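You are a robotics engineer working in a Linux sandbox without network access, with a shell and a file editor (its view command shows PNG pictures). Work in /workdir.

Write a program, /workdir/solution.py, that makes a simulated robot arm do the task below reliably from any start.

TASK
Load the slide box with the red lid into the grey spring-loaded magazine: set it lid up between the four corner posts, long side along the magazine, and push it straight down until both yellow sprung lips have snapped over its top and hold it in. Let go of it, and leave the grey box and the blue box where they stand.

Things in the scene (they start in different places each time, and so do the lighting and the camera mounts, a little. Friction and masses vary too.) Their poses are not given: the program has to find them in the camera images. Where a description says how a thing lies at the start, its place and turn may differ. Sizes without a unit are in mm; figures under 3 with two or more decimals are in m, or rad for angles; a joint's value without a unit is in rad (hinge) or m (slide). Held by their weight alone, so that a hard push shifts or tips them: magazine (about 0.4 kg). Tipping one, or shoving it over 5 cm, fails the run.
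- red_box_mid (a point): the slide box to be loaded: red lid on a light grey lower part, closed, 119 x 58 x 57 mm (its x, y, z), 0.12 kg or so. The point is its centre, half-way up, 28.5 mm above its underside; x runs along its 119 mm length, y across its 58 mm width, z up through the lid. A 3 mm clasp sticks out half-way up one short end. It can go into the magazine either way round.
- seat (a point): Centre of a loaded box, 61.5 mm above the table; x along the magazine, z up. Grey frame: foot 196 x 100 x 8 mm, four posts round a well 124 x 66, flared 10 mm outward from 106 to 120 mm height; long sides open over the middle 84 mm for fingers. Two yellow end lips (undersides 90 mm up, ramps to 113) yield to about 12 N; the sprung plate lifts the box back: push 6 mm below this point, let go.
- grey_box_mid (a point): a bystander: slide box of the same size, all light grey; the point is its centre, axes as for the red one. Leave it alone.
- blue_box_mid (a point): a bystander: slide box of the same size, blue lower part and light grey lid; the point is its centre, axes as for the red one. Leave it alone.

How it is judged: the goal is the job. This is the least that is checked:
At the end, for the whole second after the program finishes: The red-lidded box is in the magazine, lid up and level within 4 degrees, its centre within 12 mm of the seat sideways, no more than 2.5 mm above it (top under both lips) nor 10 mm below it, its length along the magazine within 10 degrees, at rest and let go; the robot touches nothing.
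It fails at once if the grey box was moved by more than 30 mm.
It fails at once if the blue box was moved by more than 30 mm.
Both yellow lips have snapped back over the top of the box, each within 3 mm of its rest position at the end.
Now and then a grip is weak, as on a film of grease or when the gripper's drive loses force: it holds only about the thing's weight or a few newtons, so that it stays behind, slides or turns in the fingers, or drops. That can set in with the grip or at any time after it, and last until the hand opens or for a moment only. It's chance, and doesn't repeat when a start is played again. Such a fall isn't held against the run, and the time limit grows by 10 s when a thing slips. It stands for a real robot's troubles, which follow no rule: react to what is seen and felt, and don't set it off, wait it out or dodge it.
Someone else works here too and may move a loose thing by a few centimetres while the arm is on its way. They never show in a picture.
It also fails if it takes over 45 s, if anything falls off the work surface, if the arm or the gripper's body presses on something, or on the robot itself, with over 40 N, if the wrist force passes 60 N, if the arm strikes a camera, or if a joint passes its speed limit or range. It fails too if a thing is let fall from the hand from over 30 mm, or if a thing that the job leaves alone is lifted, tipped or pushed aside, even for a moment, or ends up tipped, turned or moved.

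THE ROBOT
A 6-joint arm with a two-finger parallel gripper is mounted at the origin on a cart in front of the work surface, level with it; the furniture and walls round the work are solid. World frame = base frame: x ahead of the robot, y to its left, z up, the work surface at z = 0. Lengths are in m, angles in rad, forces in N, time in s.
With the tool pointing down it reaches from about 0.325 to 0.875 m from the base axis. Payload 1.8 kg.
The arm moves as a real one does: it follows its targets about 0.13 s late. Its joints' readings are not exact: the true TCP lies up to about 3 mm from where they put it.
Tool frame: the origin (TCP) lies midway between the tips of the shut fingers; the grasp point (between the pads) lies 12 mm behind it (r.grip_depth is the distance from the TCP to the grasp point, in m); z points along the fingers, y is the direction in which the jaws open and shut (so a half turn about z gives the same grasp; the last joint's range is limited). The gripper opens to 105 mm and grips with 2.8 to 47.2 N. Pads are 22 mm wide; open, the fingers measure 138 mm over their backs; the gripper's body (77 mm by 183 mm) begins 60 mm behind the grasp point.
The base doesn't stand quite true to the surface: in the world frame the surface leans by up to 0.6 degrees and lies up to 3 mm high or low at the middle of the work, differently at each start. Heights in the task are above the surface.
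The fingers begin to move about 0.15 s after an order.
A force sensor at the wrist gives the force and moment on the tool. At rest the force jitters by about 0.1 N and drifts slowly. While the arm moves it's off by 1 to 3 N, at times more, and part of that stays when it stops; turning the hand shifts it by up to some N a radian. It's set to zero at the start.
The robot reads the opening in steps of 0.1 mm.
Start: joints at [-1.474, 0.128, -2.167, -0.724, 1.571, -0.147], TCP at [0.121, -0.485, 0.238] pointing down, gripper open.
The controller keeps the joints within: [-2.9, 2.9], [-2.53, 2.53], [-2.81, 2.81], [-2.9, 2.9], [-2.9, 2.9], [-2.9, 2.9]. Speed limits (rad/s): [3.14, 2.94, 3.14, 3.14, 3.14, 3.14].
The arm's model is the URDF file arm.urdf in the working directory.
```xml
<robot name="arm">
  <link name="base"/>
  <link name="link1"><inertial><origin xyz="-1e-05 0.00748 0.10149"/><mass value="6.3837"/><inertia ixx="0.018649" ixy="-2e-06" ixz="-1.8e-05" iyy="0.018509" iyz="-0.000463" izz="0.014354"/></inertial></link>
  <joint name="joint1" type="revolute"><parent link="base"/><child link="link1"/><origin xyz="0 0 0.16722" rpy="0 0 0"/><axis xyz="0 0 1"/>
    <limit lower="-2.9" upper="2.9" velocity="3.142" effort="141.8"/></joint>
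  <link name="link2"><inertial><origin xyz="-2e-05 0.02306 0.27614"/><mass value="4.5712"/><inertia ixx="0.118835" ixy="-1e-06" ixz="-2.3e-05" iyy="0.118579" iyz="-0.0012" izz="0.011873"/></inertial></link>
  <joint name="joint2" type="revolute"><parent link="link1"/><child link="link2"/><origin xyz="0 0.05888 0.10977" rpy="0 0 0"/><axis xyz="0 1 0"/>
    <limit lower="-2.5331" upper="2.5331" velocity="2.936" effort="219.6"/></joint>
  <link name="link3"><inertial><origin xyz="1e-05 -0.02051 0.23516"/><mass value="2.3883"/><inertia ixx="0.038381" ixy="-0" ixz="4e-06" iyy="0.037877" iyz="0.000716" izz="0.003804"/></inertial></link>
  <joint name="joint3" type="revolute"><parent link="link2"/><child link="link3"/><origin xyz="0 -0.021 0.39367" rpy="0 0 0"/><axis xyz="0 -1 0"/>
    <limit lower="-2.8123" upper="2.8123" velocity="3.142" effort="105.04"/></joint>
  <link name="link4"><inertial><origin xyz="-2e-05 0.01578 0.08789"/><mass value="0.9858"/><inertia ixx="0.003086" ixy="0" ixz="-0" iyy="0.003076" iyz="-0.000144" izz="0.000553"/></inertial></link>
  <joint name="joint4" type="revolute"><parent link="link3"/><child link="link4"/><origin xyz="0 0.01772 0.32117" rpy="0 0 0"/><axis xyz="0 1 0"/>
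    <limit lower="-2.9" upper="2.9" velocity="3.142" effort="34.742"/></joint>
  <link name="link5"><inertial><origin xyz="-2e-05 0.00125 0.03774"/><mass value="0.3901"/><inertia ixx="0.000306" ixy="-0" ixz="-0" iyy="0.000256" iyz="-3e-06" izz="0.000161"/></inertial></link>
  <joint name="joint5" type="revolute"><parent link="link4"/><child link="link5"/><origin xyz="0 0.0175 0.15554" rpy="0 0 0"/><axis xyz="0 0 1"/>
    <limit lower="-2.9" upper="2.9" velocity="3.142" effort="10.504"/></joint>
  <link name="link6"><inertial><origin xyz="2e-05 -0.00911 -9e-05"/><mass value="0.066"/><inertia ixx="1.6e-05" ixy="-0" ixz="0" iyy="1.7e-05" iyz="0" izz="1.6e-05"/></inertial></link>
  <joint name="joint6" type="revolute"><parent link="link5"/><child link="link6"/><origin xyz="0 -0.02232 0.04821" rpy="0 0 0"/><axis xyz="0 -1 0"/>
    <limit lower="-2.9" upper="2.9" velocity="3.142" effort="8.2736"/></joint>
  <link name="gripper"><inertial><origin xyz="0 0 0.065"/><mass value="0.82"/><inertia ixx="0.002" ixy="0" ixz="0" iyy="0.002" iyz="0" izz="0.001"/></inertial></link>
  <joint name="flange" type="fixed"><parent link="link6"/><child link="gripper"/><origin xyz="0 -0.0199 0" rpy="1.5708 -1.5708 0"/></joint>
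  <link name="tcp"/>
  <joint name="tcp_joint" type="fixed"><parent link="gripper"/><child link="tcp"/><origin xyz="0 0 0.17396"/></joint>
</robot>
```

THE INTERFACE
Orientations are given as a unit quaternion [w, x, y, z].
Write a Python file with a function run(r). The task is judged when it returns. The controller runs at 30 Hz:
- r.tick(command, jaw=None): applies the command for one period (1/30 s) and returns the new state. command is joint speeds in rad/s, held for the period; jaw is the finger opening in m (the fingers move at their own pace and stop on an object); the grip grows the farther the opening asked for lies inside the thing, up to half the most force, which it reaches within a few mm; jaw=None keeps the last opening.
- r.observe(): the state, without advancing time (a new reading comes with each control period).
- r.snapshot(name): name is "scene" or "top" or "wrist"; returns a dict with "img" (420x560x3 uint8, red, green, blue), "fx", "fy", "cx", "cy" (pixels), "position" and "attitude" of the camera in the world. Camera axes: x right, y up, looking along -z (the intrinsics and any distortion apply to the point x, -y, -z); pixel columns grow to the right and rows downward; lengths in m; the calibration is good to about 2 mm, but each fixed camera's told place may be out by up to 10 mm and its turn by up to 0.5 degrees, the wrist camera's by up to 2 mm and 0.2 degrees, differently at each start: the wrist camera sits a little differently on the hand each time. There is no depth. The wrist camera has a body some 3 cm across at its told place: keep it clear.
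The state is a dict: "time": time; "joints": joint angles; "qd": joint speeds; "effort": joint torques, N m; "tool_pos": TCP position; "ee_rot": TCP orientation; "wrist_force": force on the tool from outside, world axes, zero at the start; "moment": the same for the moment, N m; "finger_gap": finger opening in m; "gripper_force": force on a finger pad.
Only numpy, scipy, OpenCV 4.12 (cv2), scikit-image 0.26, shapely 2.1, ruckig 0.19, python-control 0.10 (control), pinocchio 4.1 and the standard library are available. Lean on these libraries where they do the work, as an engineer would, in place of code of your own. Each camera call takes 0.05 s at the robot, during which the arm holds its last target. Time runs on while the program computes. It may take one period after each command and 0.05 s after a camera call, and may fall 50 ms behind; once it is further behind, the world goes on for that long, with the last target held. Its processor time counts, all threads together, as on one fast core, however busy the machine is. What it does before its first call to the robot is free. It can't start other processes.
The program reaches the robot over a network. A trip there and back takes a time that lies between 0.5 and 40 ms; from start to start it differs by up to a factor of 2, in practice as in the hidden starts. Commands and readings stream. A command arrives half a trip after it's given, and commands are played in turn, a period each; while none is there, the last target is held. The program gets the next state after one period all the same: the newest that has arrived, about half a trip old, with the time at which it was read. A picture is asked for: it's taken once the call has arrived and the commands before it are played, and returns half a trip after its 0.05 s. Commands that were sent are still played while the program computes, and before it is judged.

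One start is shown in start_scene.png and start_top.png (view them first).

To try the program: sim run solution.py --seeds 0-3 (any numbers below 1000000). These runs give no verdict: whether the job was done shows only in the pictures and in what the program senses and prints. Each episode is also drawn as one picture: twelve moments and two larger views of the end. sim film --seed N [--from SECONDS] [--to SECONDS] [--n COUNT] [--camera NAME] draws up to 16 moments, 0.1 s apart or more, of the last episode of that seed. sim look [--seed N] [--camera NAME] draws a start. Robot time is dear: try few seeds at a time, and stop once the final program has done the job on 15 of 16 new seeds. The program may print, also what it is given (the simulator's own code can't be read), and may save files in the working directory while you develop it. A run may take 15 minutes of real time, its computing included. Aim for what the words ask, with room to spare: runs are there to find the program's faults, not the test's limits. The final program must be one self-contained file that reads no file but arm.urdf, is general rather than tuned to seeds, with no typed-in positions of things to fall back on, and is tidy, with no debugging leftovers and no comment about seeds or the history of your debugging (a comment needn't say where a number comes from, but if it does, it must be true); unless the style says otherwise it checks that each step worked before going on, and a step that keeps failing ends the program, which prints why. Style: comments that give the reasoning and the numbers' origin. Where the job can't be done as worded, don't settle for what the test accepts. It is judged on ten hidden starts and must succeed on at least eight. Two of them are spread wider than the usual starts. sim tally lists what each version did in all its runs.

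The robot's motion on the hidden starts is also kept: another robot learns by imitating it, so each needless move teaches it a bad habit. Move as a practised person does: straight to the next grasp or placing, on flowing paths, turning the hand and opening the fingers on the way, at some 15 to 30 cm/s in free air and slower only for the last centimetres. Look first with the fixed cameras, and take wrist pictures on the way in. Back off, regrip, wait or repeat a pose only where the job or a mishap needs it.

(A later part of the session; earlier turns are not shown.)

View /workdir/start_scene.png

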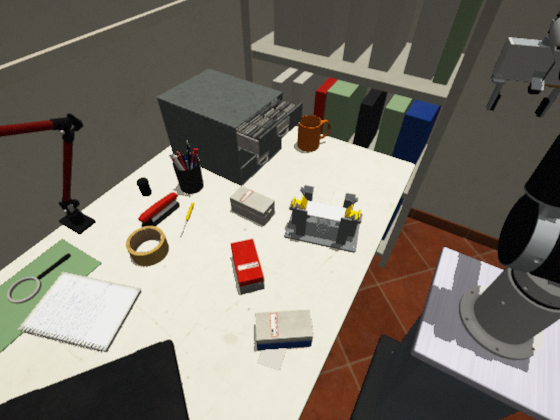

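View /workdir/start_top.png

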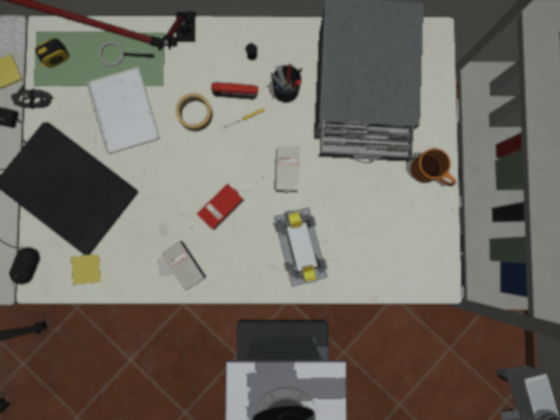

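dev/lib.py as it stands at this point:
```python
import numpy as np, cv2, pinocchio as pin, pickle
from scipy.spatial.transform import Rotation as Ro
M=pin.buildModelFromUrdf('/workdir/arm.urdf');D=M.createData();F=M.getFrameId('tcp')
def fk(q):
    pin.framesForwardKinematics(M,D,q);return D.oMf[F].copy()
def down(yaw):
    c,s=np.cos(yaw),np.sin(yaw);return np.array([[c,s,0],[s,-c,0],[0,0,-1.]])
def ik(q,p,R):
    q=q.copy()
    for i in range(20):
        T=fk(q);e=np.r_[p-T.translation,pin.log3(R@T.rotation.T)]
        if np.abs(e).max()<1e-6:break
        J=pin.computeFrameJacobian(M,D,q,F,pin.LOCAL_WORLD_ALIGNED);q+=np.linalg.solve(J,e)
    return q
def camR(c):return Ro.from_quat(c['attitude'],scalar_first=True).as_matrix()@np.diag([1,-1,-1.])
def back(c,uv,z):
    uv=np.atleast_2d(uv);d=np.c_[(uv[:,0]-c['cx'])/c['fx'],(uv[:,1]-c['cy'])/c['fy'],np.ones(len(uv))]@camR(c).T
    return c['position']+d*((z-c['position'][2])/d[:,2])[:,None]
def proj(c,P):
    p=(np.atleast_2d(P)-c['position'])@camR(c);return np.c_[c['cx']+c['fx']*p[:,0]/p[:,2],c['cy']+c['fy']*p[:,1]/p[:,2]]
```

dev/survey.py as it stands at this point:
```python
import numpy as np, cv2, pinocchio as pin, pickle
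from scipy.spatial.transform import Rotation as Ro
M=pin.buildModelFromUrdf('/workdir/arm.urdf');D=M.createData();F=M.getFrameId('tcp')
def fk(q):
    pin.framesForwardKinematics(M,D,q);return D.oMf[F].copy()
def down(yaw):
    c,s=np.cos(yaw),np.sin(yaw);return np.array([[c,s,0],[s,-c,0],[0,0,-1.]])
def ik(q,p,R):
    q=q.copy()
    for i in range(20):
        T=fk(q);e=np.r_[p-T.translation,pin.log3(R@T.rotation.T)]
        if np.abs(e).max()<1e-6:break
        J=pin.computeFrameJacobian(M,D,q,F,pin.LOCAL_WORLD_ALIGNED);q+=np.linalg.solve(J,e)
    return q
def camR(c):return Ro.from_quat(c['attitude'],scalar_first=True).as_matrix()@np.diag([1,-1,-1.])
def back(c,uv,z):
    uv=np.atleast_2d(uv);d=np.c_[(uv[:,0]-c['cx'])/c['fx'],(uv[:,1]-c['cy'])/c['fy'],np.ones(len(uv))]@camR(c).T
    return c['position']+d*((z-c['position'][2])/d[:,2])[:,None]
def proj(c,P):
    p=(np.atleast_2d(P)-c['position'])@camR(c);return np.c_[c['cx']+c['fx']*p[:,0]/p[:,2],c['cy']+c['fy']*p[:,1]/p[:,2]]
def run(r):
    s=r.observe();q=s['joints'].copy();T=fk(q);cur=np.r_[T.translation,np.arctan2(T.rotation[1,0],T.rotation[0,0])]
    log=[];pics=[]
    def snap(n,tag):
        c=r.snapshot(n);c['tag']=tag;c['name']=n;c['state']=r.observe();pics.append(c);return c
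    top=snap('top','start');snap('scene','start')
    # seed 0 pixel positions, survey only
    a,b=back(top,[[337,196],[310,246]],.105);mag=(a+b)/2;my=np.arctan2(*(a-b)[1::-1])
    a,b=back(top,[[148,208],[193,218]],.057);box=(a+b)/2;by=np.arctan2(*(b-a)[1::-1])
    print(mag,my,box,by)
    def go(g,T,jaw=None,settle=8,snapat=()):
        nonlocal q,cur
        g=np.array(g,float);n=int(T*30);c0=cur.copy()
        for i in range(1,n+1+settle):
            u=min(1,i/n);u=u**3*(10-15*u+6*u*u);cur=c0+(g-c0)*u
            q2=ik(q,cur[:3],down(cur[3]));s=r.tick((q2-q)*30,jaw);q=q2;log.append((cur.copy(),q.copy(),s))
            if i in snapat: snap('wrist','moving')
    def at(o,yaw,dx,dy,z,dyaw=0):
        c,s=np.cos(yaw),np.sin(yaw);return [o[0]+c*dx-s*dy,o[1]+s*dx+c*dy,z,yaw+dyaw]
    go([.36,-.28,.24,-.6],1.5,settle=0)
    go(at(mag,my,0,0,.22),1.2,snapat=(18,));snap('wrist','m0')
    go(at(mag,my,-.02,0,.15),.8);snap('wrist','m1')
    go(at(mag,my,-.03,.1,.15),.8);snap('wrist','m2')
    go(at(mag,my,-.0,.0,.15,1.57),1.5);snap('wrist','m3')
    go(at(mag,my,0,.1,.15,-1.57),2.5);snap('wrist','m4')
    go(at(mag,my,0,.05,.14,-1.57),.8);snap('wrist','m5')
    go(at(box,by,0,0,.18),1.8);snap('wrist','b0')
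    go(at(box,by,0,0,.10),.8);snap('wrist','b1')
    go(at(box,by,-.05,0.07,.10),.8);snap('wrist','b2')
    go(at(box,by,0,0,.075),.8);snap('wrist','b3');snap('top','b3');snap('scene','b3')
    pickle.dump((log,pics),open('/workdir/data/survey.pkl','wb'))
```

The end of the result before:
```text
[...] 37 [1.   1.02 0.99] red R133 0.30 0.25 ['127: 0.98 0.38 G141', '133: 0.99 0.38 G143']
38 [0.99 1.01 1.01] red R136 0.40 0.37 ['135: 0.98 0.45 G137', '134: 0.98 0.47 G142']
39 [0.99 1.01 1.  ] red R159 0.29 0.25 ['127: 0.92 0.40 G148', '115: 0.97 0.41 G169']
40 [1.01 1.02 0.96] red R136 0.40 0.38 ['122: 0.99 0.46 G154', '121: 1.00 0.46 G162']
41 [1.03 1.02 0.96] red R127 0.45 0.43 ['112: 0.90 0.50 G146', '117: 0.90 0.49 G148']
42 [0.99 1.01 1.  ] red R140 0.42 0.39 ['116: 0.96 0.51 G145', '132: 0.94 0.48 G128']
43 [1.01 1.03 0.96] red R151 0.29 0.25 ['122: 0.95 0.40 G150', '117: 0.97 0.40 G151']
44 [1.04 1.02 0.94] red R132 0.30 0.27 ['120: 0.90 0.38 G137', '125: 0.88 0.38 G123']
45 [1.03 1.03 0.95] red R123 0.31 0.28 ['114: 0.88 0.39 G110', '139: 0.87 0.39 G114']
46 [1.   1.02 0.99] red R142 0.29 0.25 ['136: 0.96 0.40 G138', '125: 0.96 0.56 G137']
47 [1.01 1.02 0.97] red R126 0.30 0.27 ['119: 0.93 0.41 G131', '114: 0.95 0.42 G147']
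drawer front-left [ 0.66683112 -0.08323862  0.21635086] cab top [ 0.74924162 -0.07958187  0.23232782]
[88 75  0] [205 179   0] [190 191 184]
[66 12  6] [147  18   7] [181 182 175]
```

```bash
cd /workdir; python -c "
import pickle,sys,numpy as np
import matplotlib;matplotlib.use('Agg');import matplotlib.pyplot as plt
log,pics=pickle.load(open('data/survey.pkl','rb'))
fig,ax=plt.subplots(1,2,figsize=(20,10))
ax[0].imshow((pics[0]['img']/255.)**.6,interpolation='bicubic');ax[0].set_xlim(310,480);ax[0].set_ylim(200,40)
ax[1].imshow((pics[1]['img']/255.)**.6,interpolation='bicubic');ax[1].set_xlim(150,320);ax[1].set_ylim(200,60)
plt.tight_layout();plt.savefig('dev/p.png')"
```

View /workdir/dev/p.png

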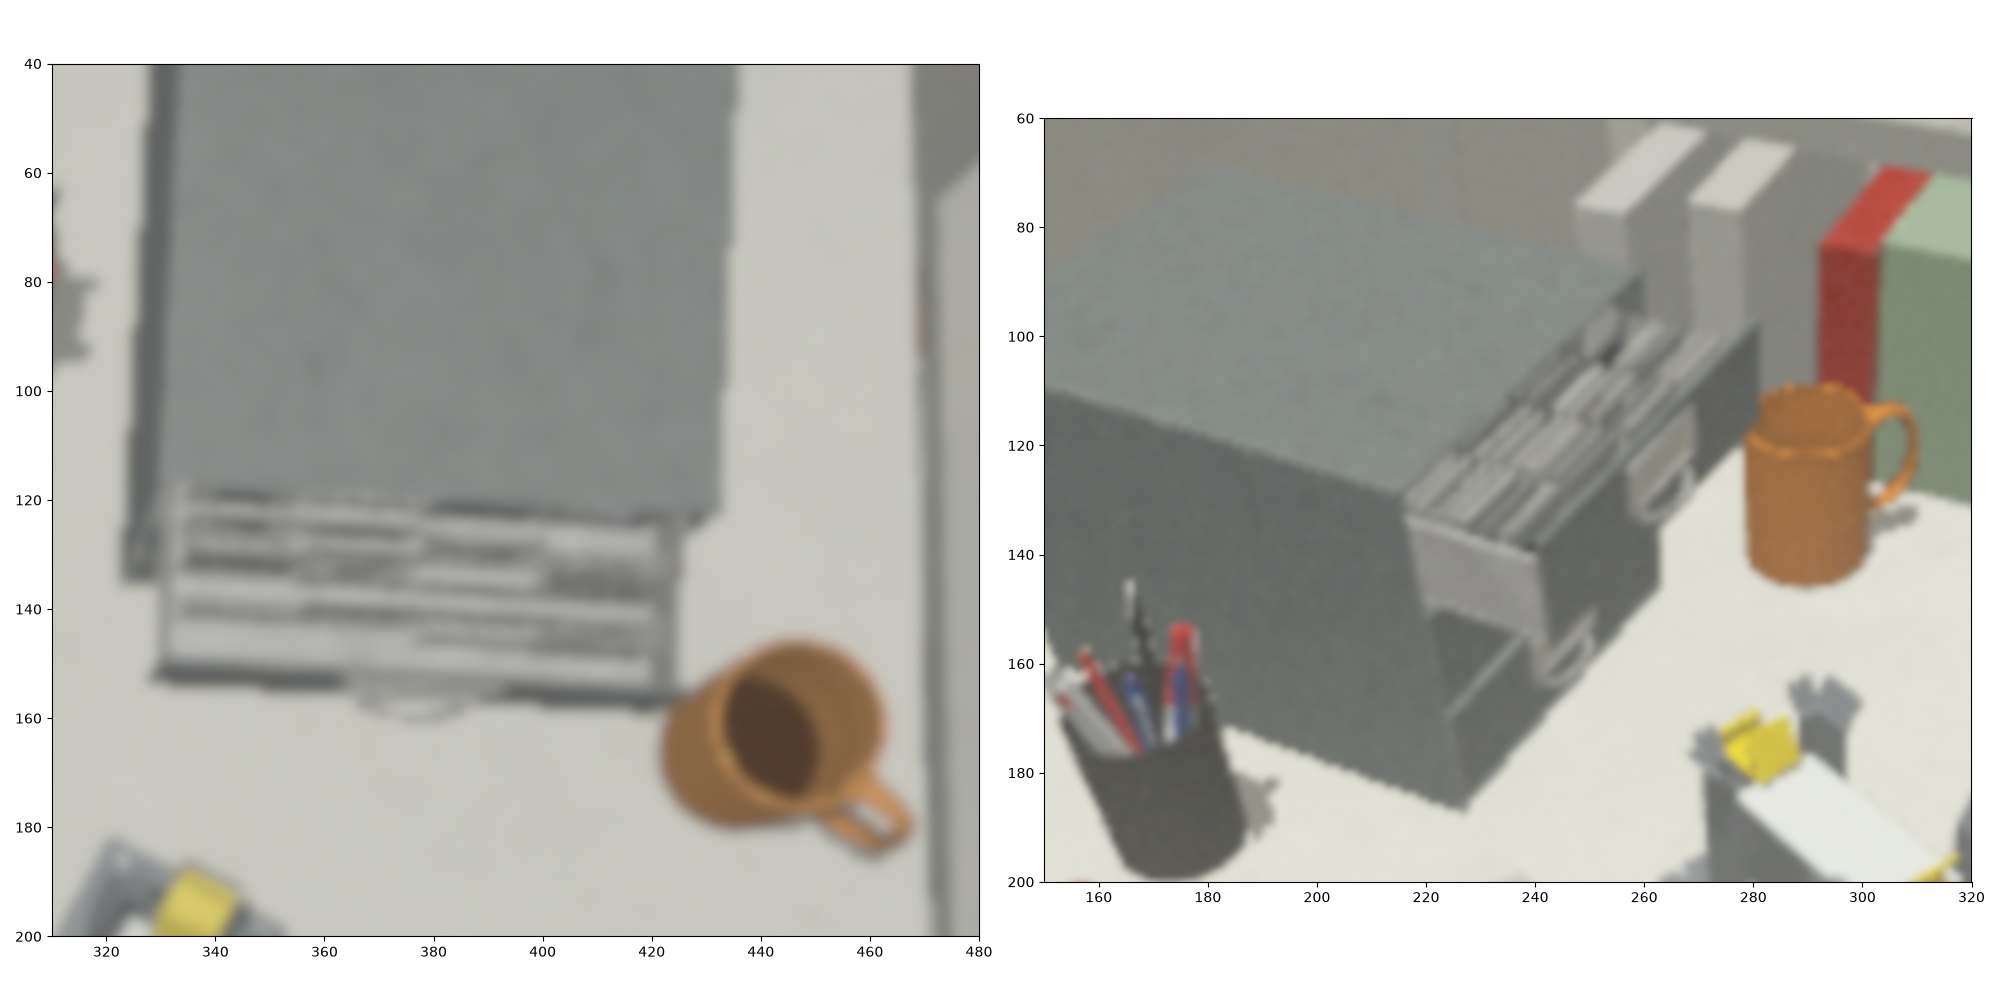

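```bash
cd /workdir; cat > dev/shape.py <<'E'
import pickle,sys,numpy as np,cv2,itertools
sys.path.insert(0,'dev');from lib import *
from scipy.optimize import least_squares
log,pics=pickle.load(open('data/survey.pkl','rb'))
def outline(img,col):
    f=img.astype(np.float32);R,G,B=cv2.split(f)
    if col=='r': c=R-G;m=(c>.38*R)&(c>14)&(G-B<.16*R)
    else: c=G-B;m=(c>.33*G)&(c>16)&(G>.72*R)&(G<1.12*R)
    m=cv2.morphologyEx(m.astype(np.uint8),cv2.MORPH_OPEN,np.ones((3,3)))
    cs=[k[:,0] for k in cv2.findContours(m,cv2.RETR_EXTERNAL,cv2.CHAIN_APPROX_NONE)[0] if cv2.contourArea(k)>300]
    out=[]
    for k in cs:
        k=k.astype(np.float32);t=np.roll(k,-3,0)-np.roll(k,3,0);n=np.c_[-t[:,1],t[:,0]];n/=np.linalg.norm(n,axis=1,keepdims=True)+1e-6
        s=np.arange(-3.5,3.6,.5,dtype=np.float32);P=k[:,None]+s[None,:,None]*n[:,None]
        v=cv2.remap(c,P[...,0],P[...,1],cv2.INTER_LINEAR)
        a=np.clip((v-v[:,-1:])/(v[:,:1]-v[:,-1:]+1e-3),0,1)
        e=np.trapezoid(a,s,axis=1)-3.5
        ok=(v[:,0]-v[:,-1]>15)&(k[:,0]>4)&(k[:,1]>4)&(k[:,0]<555)
        out.append((k+e[:,None]*n)[ok])
    return np.vstack(out)
def prism(xz,w):return np.array([[x,y,z] for x,z in xz for y in(-w/2,w/2)])*1e-3
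def lip(s):
    x0,zb,x1,zr,th,x2,zt,tt,w=s
    a=[prism([(x0,90),(x0,zb),(x2,zb),(x2,90)],w),prism([(x0,90),(x0,zb),(x1,zr),(x1+th,zr-th/2),(x0+th,90)],w),prism([(x2-tt,90),(x2,90),(x2,zt),(x2-tt,zt)],w)]
    return a+[p*[-1,1,1] for p in a]
def sd(c,parts,pose,pts,polys=None):
    R=Ro.from_euler('z',pose[3]).as_matrix();d=[]
    for p in parts:
        uv=proj(c,p@R.T+pose[:3]);h=uv[cv2.convexHull(uv.astype(np.float32),returnPoints=False)[:,0]]
        if polys is not None:polys.append(h)
        t=np.roll(h,-1,0)-h;n=np.c_[t[:,1],-t[:,0]];n/=np.linalg.norm(n,axis=1,keepdims=True)
        d.append((pts@n.T-(h*n).sum(1)).max(1))
    return np.min(d,0)
def draw(V,O,partsf,poses,name):
    ims=[]
    for c,o,po in zip(V,O,poses):
        pl=[];sd(c,partsf,po,o,pl);im=cv2.resize(c['img'][:,:,::-1],None,fx=3,fy=3,interpolation=cv2.INTER_CUBIC)
        for h in pl:cv2.polylines(im,[((h+.5)*3-.5).round().astype(np.int32)],True,(255,0,0),1)
        for p in o:cv2.circle(im,tuple(((p+.5)*3-.5).round().astype(int)),1,(0,255,0),-1)
        m=(o.min(0)+o.max(0))/2;ims.append(cv2.getRectSubPix(im,(1000,1000),tuple(map(float,m*3))))
    ims=[cv2.resize(i,(660,660),interpolation=cv2.INTER_AREA) for i in ims]
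    while len(ims)%3:ims.append(ims[0]*0)
    cv2.imwrite(name,np.vstack([np.hstack(ims[i:i+3]) for i in range(0,len(ims),3)]))
if __name__=='__main__':
    V=[p for p in pics if p['name']=='wrist' and p['tag'][0]=='m'];O=[outline(c['img'],'y') for c in V]
    x=np.r_[.522,-.07,0,-.5,54,93,67,113,3,88,105,4,30]
    def res(x):return np.concatenate([sd(c,lip(x[4:]),x[:4],o) for c,o in zip(V,O)])
    for fs in(5,2,1):x=least_squares(res,x,loss='cauchy',f_scale=fs,x_scale=[1e-3]*3+[.01]+[1]*9).x
    print(x.round(4),np.median(abs(res(x))))
    N=len(V);x0=x[:4].copy();y=np.r_[x[4:],np.tile(x0,N)]
    def res2(y):return np.concatenate([sd(c,lip(y[:9]),y[9+4*i:13+4*i],o) for i,(c,o) in enumerate(zip(V,O))]+[((y[9:].reshape(N,4)-x0)*[500,500,500,50]).ravel()])
    y=least_squares(res2,y,loss='cauchy',f_scale=.7,x_scale=[1]*9+([1e-3]*3+[.01])*N).x
    print(y[:9].round(2),np.median(abs(res2(y))));print((y[9:].reshape(N,4)*[1e3,1e3,1e3,57.3]).round(2))
    draw(V,O,lip(y[:9]),y[9:].reshape(N,4),'dev/m.png')
    V=[p for p in pics if p['name']=='wrist' and p['tag'][0]=='b'];O=[outline(c['img'],'r') for c in V]
    def lid(s):
        L,W,zl,cw,c0,c1,cl=s
        return [prism([(-L/2,zl),(L/2,zl),(L/2,57),(-L/2,57)],W),prism([(L/2-5,c0),(L/2+cl,c0),(L/2+cl,c1),(L/2-5,c1)],cw)]
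    x=np.r_[.5447,.3205,0,-1.79,119,58,35,16,28,42,3]
    def res(x):return np.concatenate([sd(c,lid(x[4:]),x[:4],o) for c,o in zip(V,O)])
    for fs in(5,2,1):x=least_squares(res,x,loss='cauchy',f_scale=fs,x_scale=[1e-3]*3+[.01]+[1]*7).x
    print(x.round(4),np.median(abs(res(x))))
    draw(V,O,lid(x[4:]),[x[:4]]*4,'dev/p.png')
E
python dev/shape.py
```

View /workdir/dev/m.png

View /workdir/dev/p.png

```text
[ 5.161000e-01 -6.790000e-02  4.900000e-03 -4.755000e-01  4.967960e+01
  9.000020e+01  6.330590e+01  1.126012e+02  3.196000e-01  8.561620e+01
  1.016032e+02  1.699500e+00  2.707000e+01] 0.7300495148864741
[ 49.75  90.62  62.2  111.5    1.85  86.2  100.47   2.18  27.27] 0.1554148938301978
[[513.73 -68.54   7.91 -27.51]
 [515.6  -68.23   6.63 -27.24]
 [515.42 -68.58   5.09 -27.23]
 [516.35 -67.93   3.65 -27.23]
 [516.27 -68.82   4.31 -27.02]
 [516.42 -67.43   4.26 -27.15]
 [515.92 -67.75   4.27 -27.27]]
[ 5.349000e-01  3.297000e-01  2.700000e-03 -1.859400e+00  1.143078e+02
  5.739340e+01  3.480800e+01  1.479190e+01  3.154030e+01  4.404910e+01
  3.433900e+00] 0.2344931591251349
```

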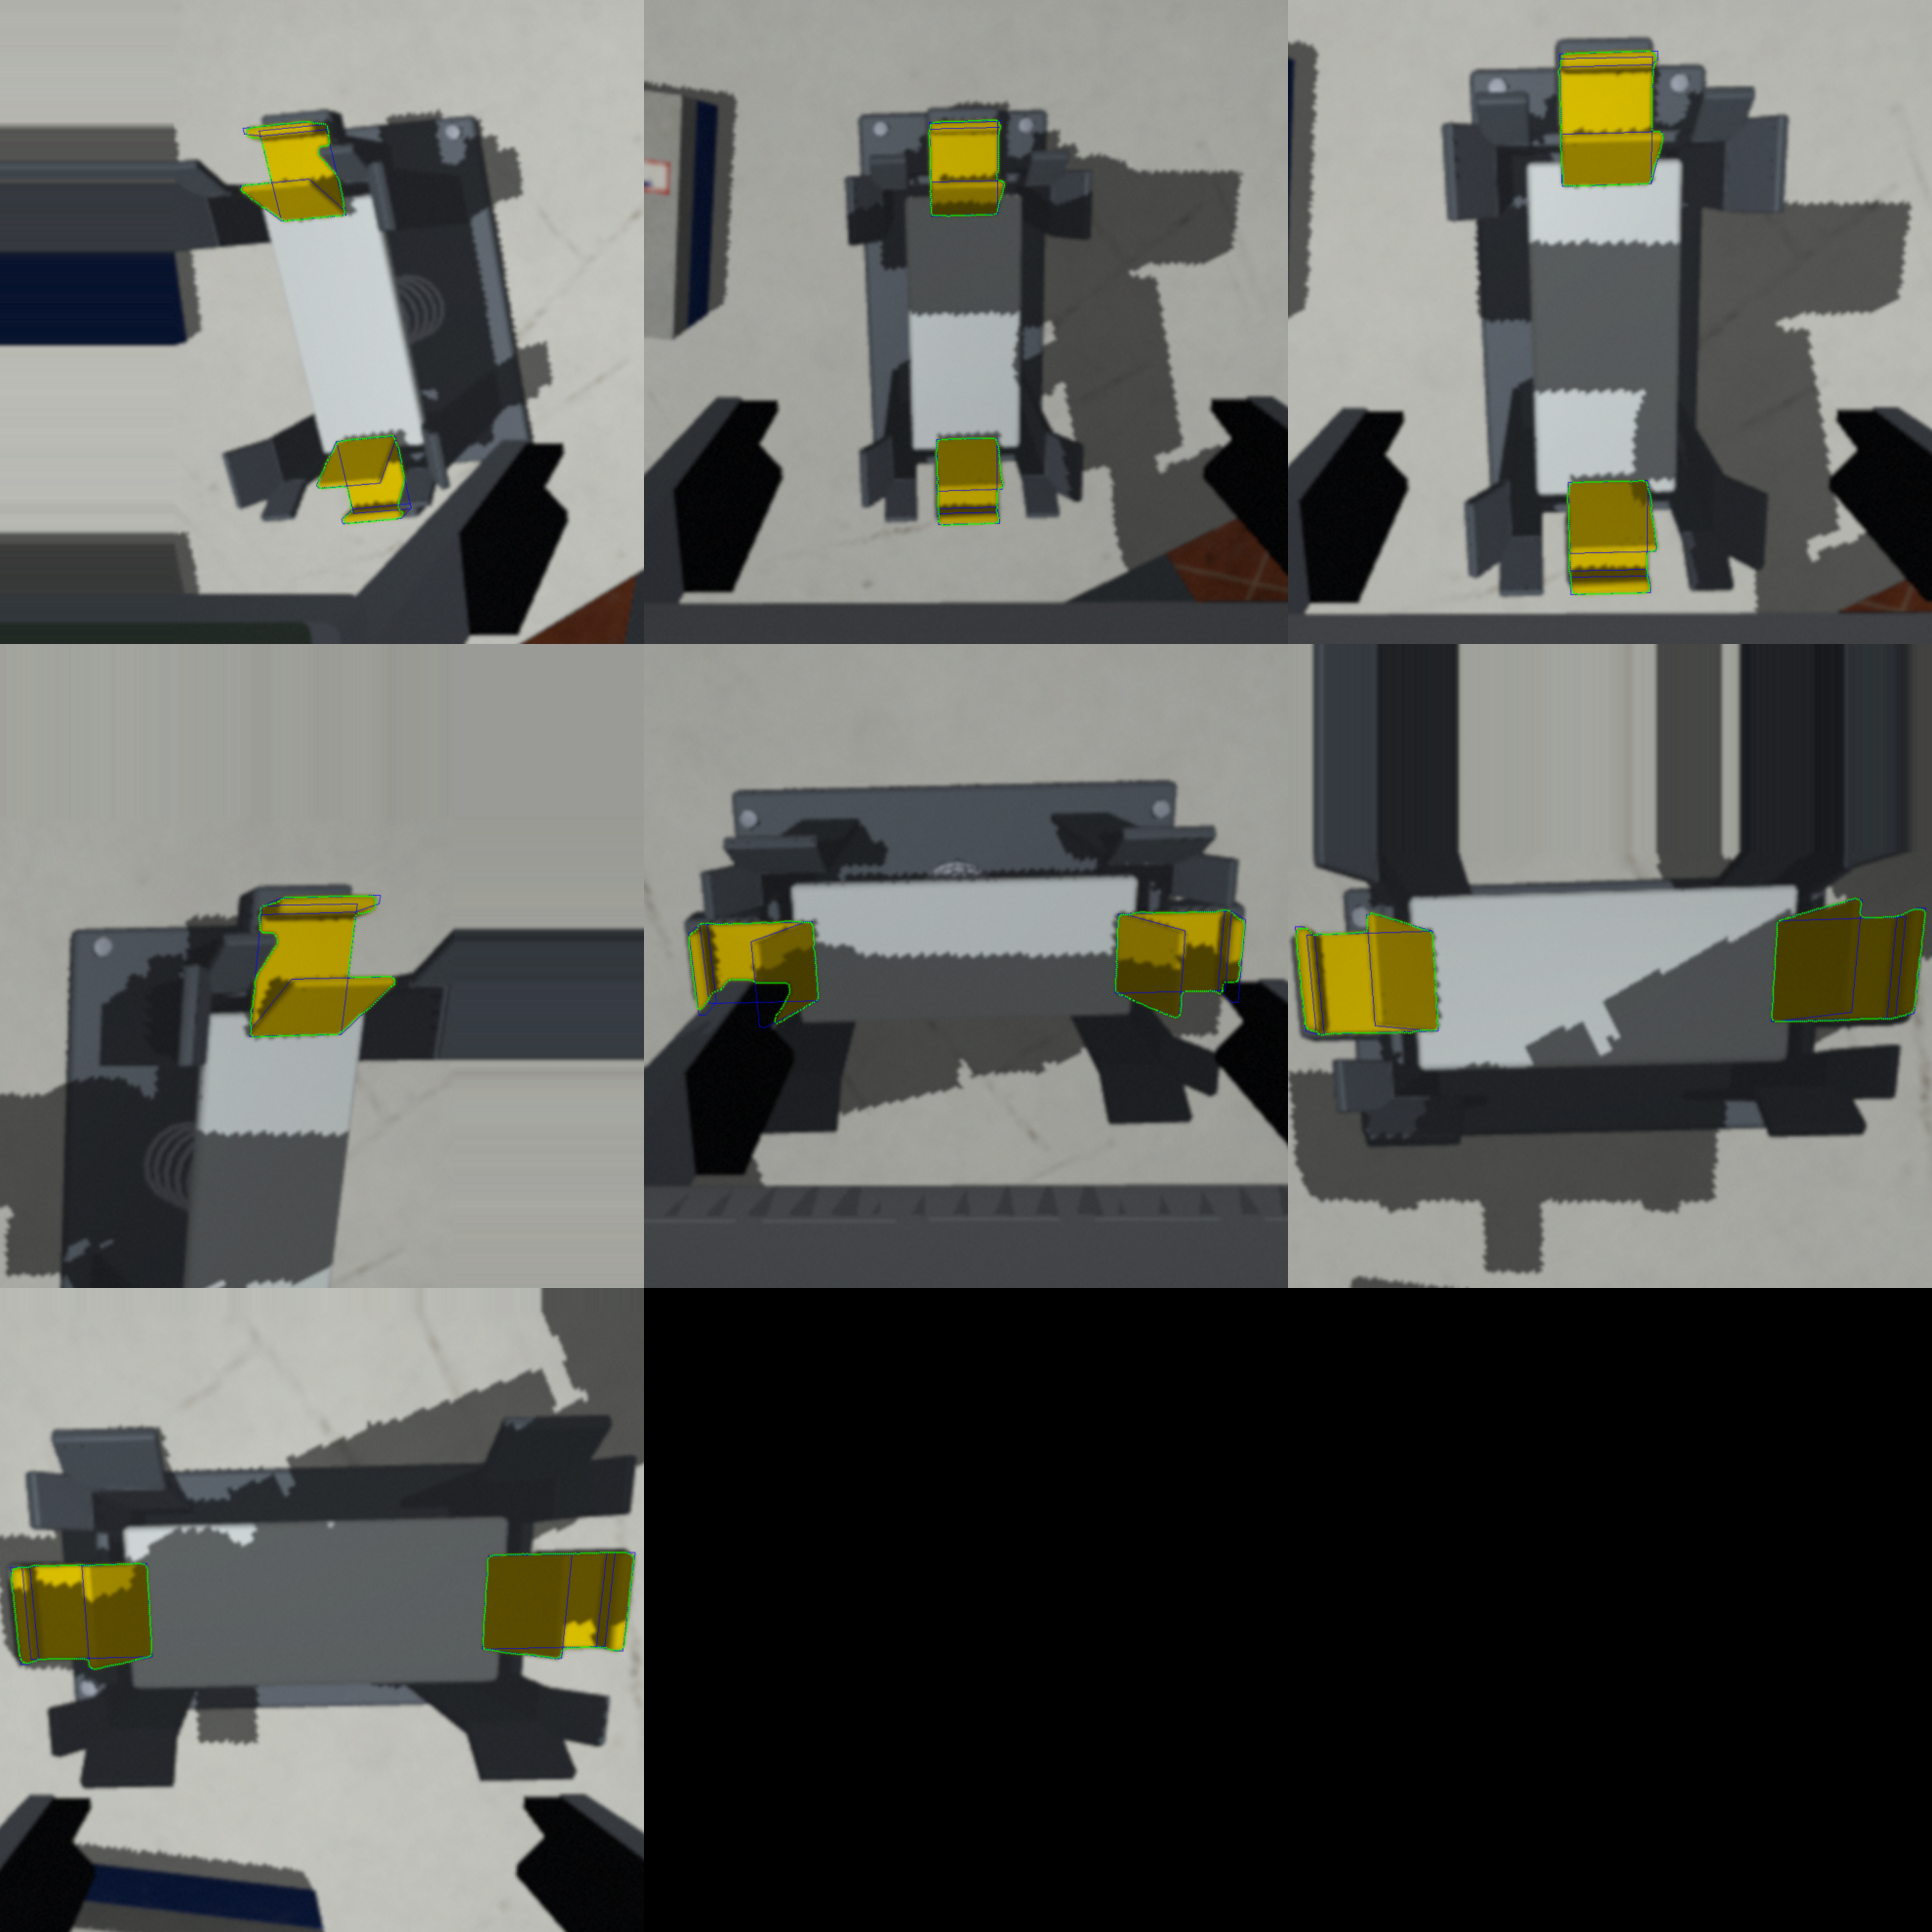

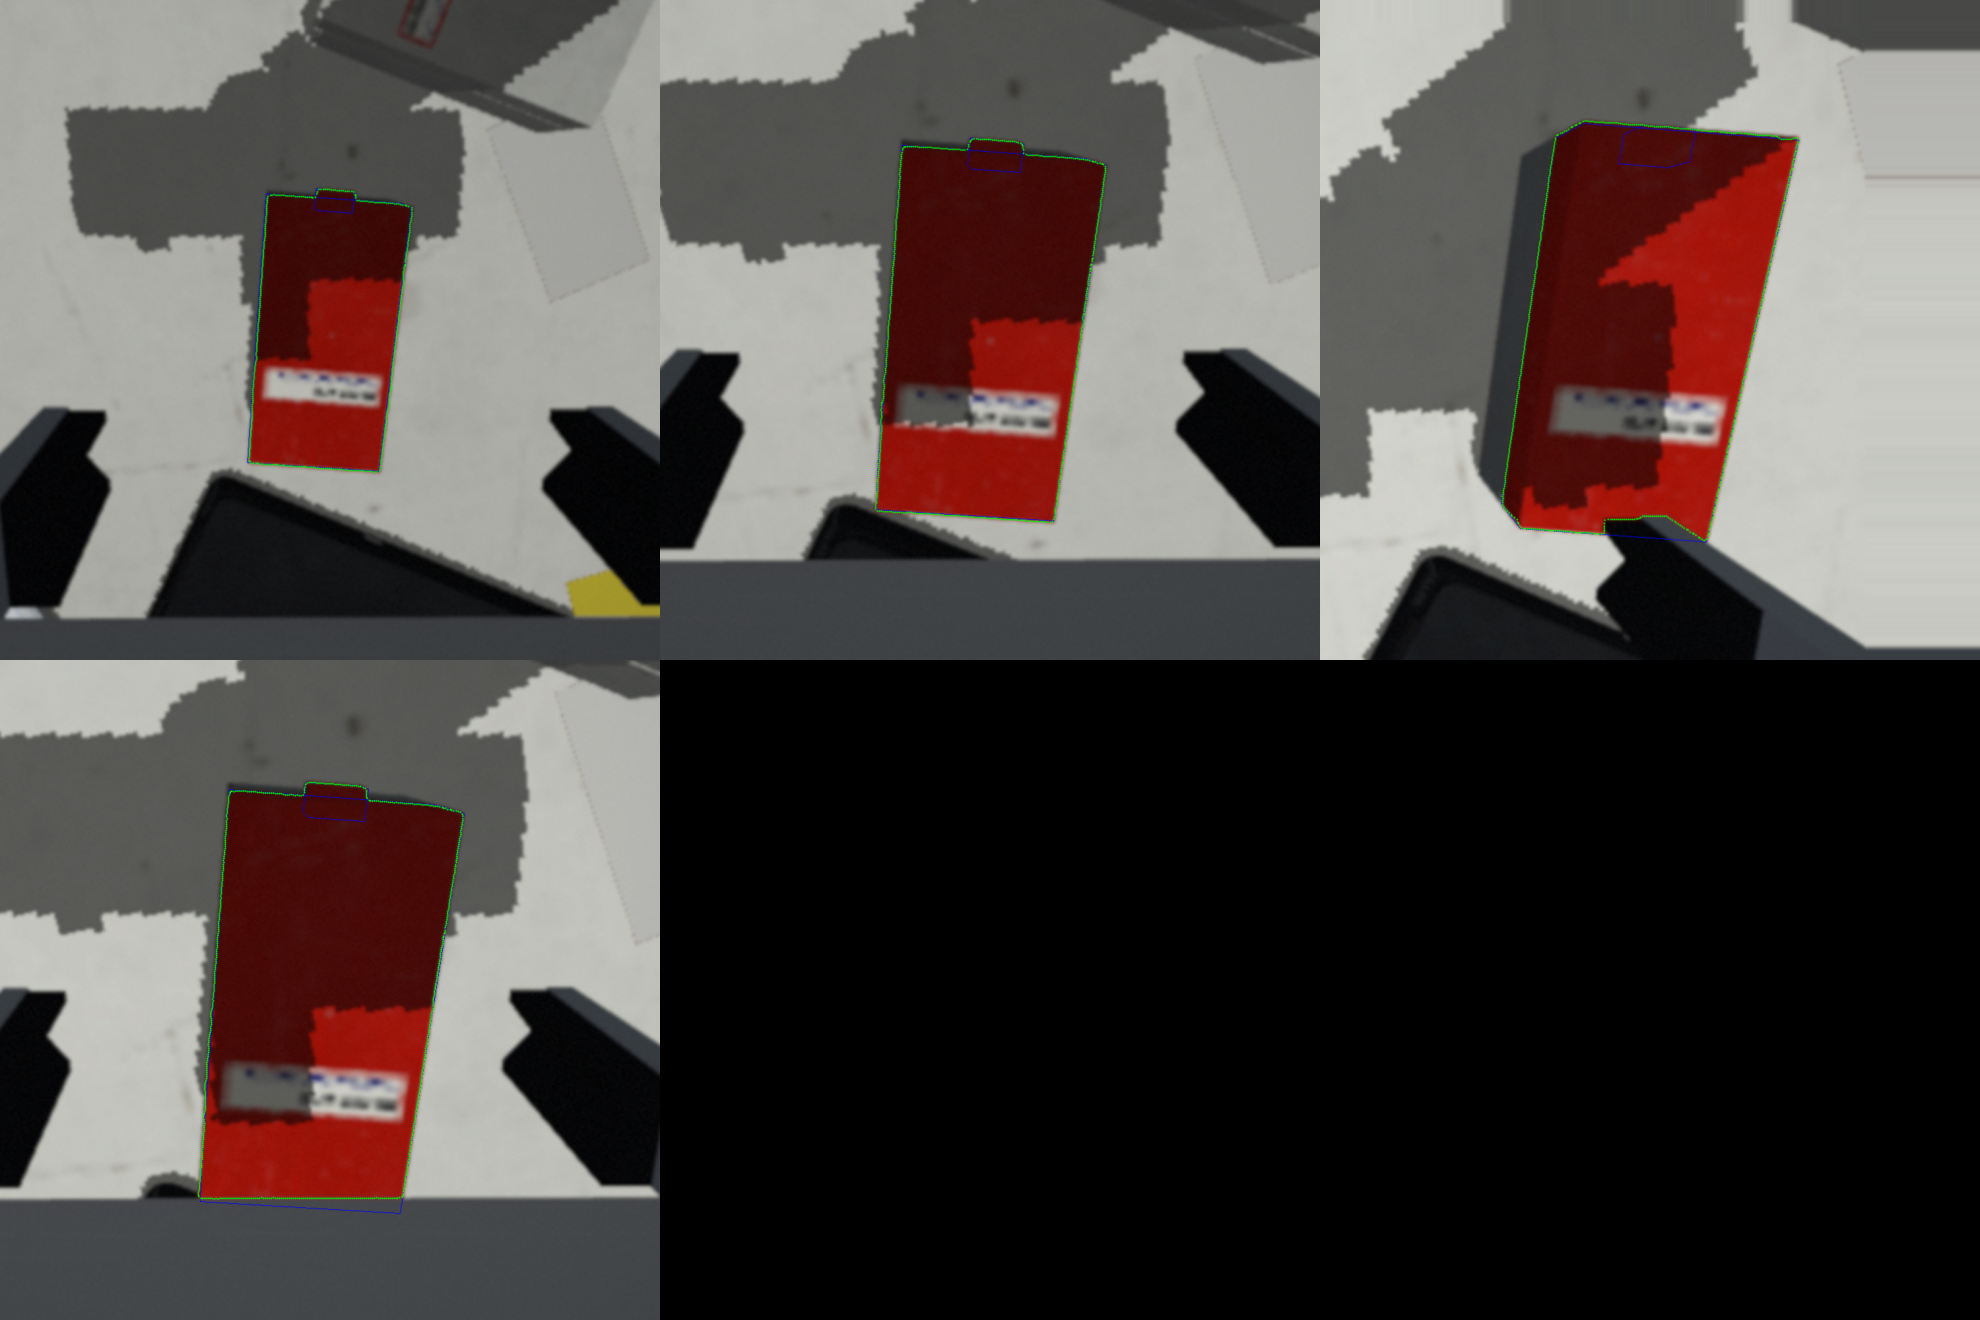

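```bash
cd /workdir; cat > dev/shape2.py <<'E'
from shape import *
V=[p for p in pics if p['name']=='wrist'];O=[outline(c['img'],'y' if c['tag'][0]=='m' else 'r') for c in V]
def lid(s):
    L,W,zl=s
    return [prism([(-L/2,zl),(L/2,zl),(L/2,57),(-L/2,57)],W)]
def lp(s): return lip(np.r_[s[0],92,s[1],s[2],2,s[3],s[4],3.5,s[5]])
for usek in (0,1,2):
  x=np.r_[.516,-.068,.004,-.4755,.5349,.3297,.002,-1.859, 50,62,112,86,101,27.3, 115,57.5,35, np.zeros(8)]
  def res(x):
    o=[]
    for c,p in zip(V,O):
        c=dict(c);R=Ro.from_quat(c['attitude'],scalar_first=True);c['position']=c['position']+R.apply(x[17:20]*1e-3);c['attitude']=(R*Ro.from_rotvec(x[20:23]*1e-3)).as_quat(scalar_first=True)
        u=(p-[c['cx'],c['cy']])/c['fx'];u=u*(1+x[24]*.01*(usek>1)+x[23]*.01*(usek>0)*(u*u).sum(1,keepdims=True));p=u*c['fx']+[c['cx'],c['cy']]
        o.append(sd(c,lp(x[8:14]),x[:4],p) if c['tag'][0]=='m' else sd(c,lid(x[14:17]),x[4:8],p))
    return np.concatenate(o+[x[17:]*.3])
  for fs in(2,.7):x=least_squares(res,x,loss='cauchy',f_scale=fs,x_scale=([1e-3]*3+[.01])*2+[1]*17).x
  np.set_printoptions(suppress=True,linewidth=200)
  print(x[:8].round(4),x[8:17].round(2),x[17:].round(2),np.median(abs(res(x))))
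E
python dev/shape2.py
```

```text
[ 0.516  -0.0681 -0.0883 -0.4807  0.5355  0.3289 -0.0875 -1.8675] [ 50.29  62.58 112.35  87.3  100.13  27.31 114.    57.22  34.86] [ -0.43  21.67 -87.86   6.41   0.4   -6.5    0.     0.  ] 0.24068907307236032
[ 0.5159 -0.0682 -0.0826 -0.4808  0.5355  0.3289 -0.0821 -1.8674] [ 50.33  62.54 112.39  87.32 100.07  27.31 114.17  57.35  35.33] [ -0.6   20.11 -82.06   7.27  -0.36  -6.58  -0.51   0.  ] 0.2546292440508111
[ 0.5158 -0.0681 -0.0239 -0.4817  0.5355  0.3286 -0.0227 -1.8692] [ 50.23  62.54 112.51  87.15 100.33  27.29 113.56  57.12  34.79] [ -0.36   6.02 -20.95   5.43   0.86  -7.19  -0.36  -2.1 ] 0.22741282937787588
```

```bash
cd /workdir; python -c "
import numpy as np,pickle
log,pics=pickle.load(open('data/survey.pkl','rb'))
import matplotlib;matplotlib.use('Agg');import matplotlib.pyplot as plt
t=np.array([l[2]['time'] for l in log]);qc=np.array([l[1] for l in log]);q=np.array([l[2]['joints'] for l in log]);qd=np.array([l[2]['qd'] for l in log])
fig,ax=plt.subplots(6,2,figsize=(20,14),width_ratios=[3,1])
for j in range(6):
  best=min((np.std(np.interp(t-d,t,qc[:,j])-q[:,j]),d) for d in np.arange(.05,.25,.005));print(j,best)
  e=np.interp(t-.13,t,qc[:,j])-q[:,j]
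  ax[j,0].plot(t,e*1e3);ax[j,0].plot(t,qd[:,j]*20);ax[j,0].set_ylim(-15,15);ax[j,0].grid();ax[j,1].plot(qd[:,j],e*1e3,'.');ax[j,1].grid()
plt.tight_layout();plt.savefig('dev/p.png')"
```

View /workdir/dev/p.png

```text
0 (np.float64(0.004859370039989776), np.float64(0.14999999999999997))
1 (np.float64(0.005139500118808068), np.float64(0.15999999999999995))
2 (np.float64(0.005457017826188064), np.float64(0.16499999999999992))
3 (np.float64(0.005544804458978835), np.float64(0.15999999999999995))
4 (np.float64(2.109893804637779e-05), np.float64(0.065))
5 (np.float64(0.004161826589722195), np.float64(0.13999999999999996))
```

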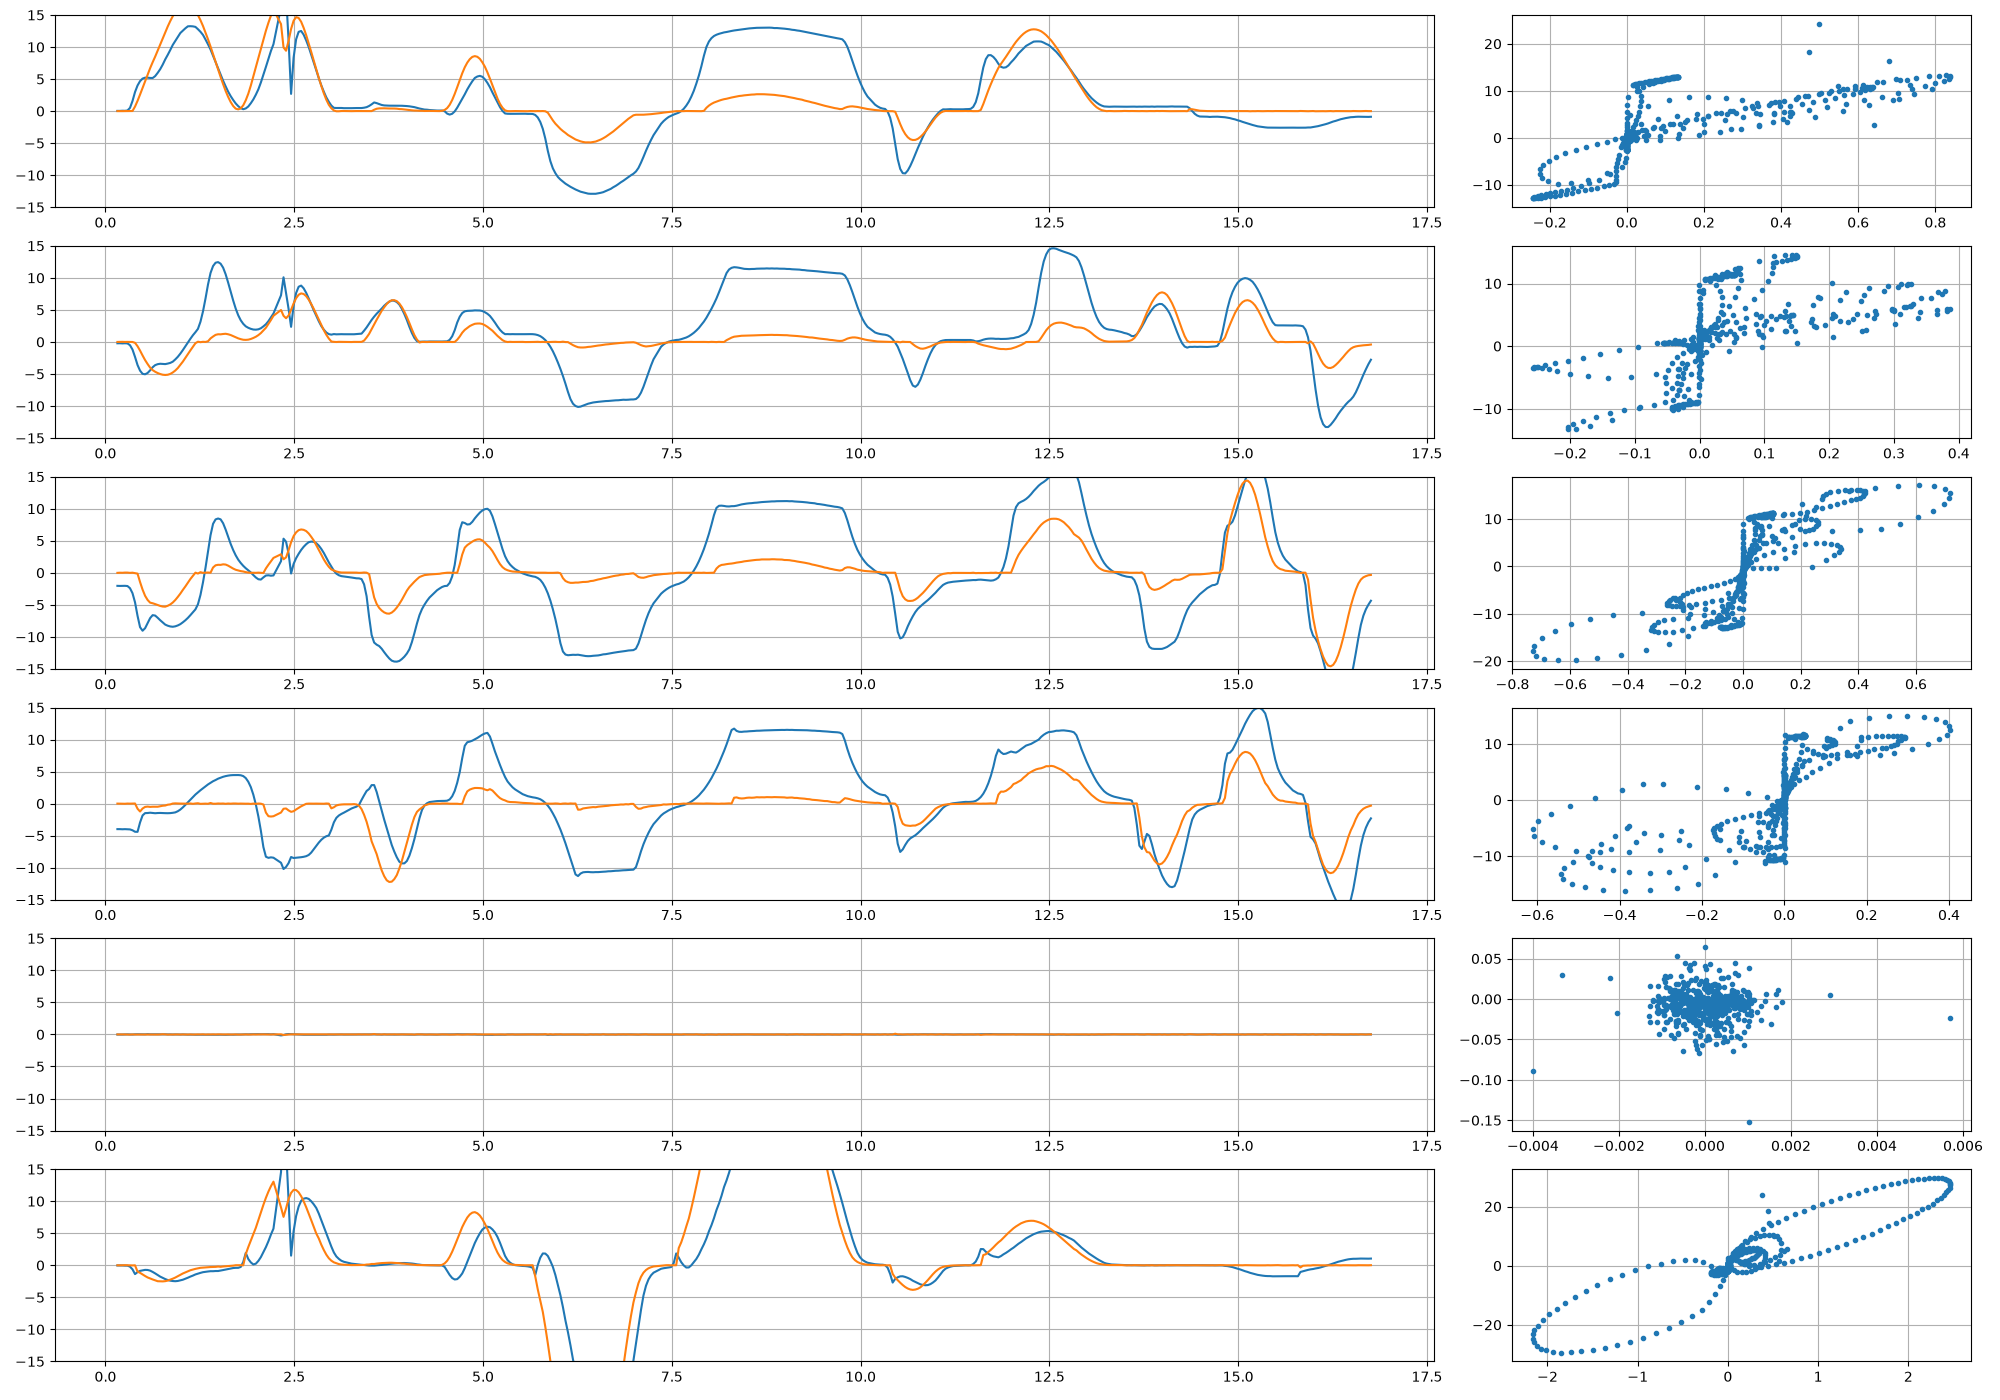

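```bash
cd /workdir; cat > dev/ident.py <<'E'
import numpy as np,pickle
from scipy.optimize import least_squares,differential_evolution
log,pics=pickle.load(open('data/survey.pkl','rb'))
t=np.array([l[2]['time'] for l in log]);qc=np.array([l[1] for l in log]);q=np.array([l[2]['joints'] for l in log]);qd=np.array([l[2]['qd'] for l in log])
# hold during camera calls
T=[t[0]-1/30];Q=[qc[0]]
for i in range(len(t)):
    if t[i]-T[-1]>.05: T.append(t[i]-1/30);Q.append(Q[-1])
    T.append(t[i]);Q.append(qc[i])
T=np.array(T);Q=np.array(Q);h=1/120;tt=np.arange(t[0],t[-1],h)
def sim(p,mode):
    dl,tau,d,ki,g,cl=p
    u=np.array([np.interp(tt-dl,T,Q[:,j]) for j in range(4)]+[np.interp(tt-dl,T,Q[:,5])]).T
    y=u[0].copy();x=q[0,[0,1,2,3,5]].copy();I=np.zeros(5);out=[];D=np.array([d]*4+[0.0005]);v=np.zeros(5)
    for k in range(len(tt)):
        vy=(u[k]-y)/tau;y=y+vy*h
        sp=[np.abs(vy).max(),np.linalg.norm(vy),np.abs(vy[:4]).max(),np.abs(vy)][mode]
        I=np.clip(I+ki*h*(y-x)*(sp<g),-cl,cl)
        x=np.clip(x,y+I-D,y+I+D);out.append(x)
    out=np.array(out);return np.array([np.interp(t,tt,out[:,j]) for j in range(4)]).T
if __name__=='__main__':
  import matplotlib;matplotlib.use('Agg');import matplotlib.pyplot as plt
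  best=None
  for mode in range(4):
    for g in(.05,.1,.15,.2,.3,.5):
        f=lambda p:(sim([p[0],p[1],p[2],p[3],g,.02],mode)-q[:,:4]).ravel()
        r=least_squares(f,[.07,.06,.0055,5],x_scale=[.01,.01,.001,1],diff_step=.02,max_nfev=8);print(mode,g,r.x.round(4),r.fun.std()*1e3)
        if best is None or r.cost<best.cost:best=r
  fig,ax=plt.subplots(4,1,figsize=(18,10))
  for j in range(4):ax[j].plot(t,best.fun.reshape(-1,4)[:,j]*1e3);ax[j].grid()
  plt.savefig('dev/p.png')
E
time python dev/ident.py
```

```text
0 0.05 [9.53000e-02 5.41000e-02 4.50000e-03 1.19813e+01] 2.1967582595984565
0 0.1 [9.32000e-02 5.75000e-02 4.80000e-03 1.00065e+01] 1.852430130122689
0 0.15 [9.6100e-02 5.4600e-02 5.1000e-03 6.5516e+00] 1.6491341374149948
0 0.2 [0.0961 0.0555 0.0052 5.0956] 1.555616124850186
0 0.3 [0.0905 0.062  0.0055 3.9675] 1.4682974100299162
0 0.5 [0.0844 0.0706 0.0058 2.6693] 1.7615434130245953
1 0.05 [9.6100e-02 5.3100e-02 4.4000e-03 1.1588e+01] 2.3124989871871184
1 0.1 [9.40000e-02 5.60000e-02 4.60000e-03 1.03626e+01] 2.084220515670077
1 0.15 [9.7900e-02 5.3000e-02 4.8000e-03 7.8151e+00] 1.909279717939499
1 0.2 [9.8700e-02 5.2100e-02 5.0000e-03 6.5104e+00] 1.7702562654641434
1 0.3 [0.0921 0.0601 0.0053 4.8956] 1.5819347415855356
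1 0.5 [0.088  0.0654 0.0057 3.268 ] 1.5369091031039135
2 0.05 [0.1041 0.0435 0.005  3.1172] 2.7901430814929227
2 0.1 [0.106  0.0426 0.0053 1.7293] 3.3575812712004818
2 0.15 [0.0985 0.0524 0.005  1.2358] 3.852445874438304
2 0.2 [0.1009 0.0489 0.0053 1.0415] 3.743281804717279
2 0.3 [0.0994 0.0509 0.0054 0.786 ] 3.6797398276446542
2 0.5 [0.0916 0.0596 0.006  0.8778] 3.432848980713783
3 0.05 [0.1062 0.0423 0.0053 1.3481] 3.4828708033383187
3 0.1 [0.1012 0.0489 0.0052 0.8455] 3.771278982392835
3 0.15 [0.099  0.0516 0.0053 0.7547] 3.791150021667037
3 0.2 [0.0979 0.052  0.0057 0.8186] 3.6902801611398157
3 0.3 [0.0956 0.0552 0.0057 0.785 ] 3.629231366995977
3 0.5 [0.0905 0.062  0.0056 0.7671] 3.48453629034828

real	0m33.490s
user	0m33.902s
sys	0m0.116s
```

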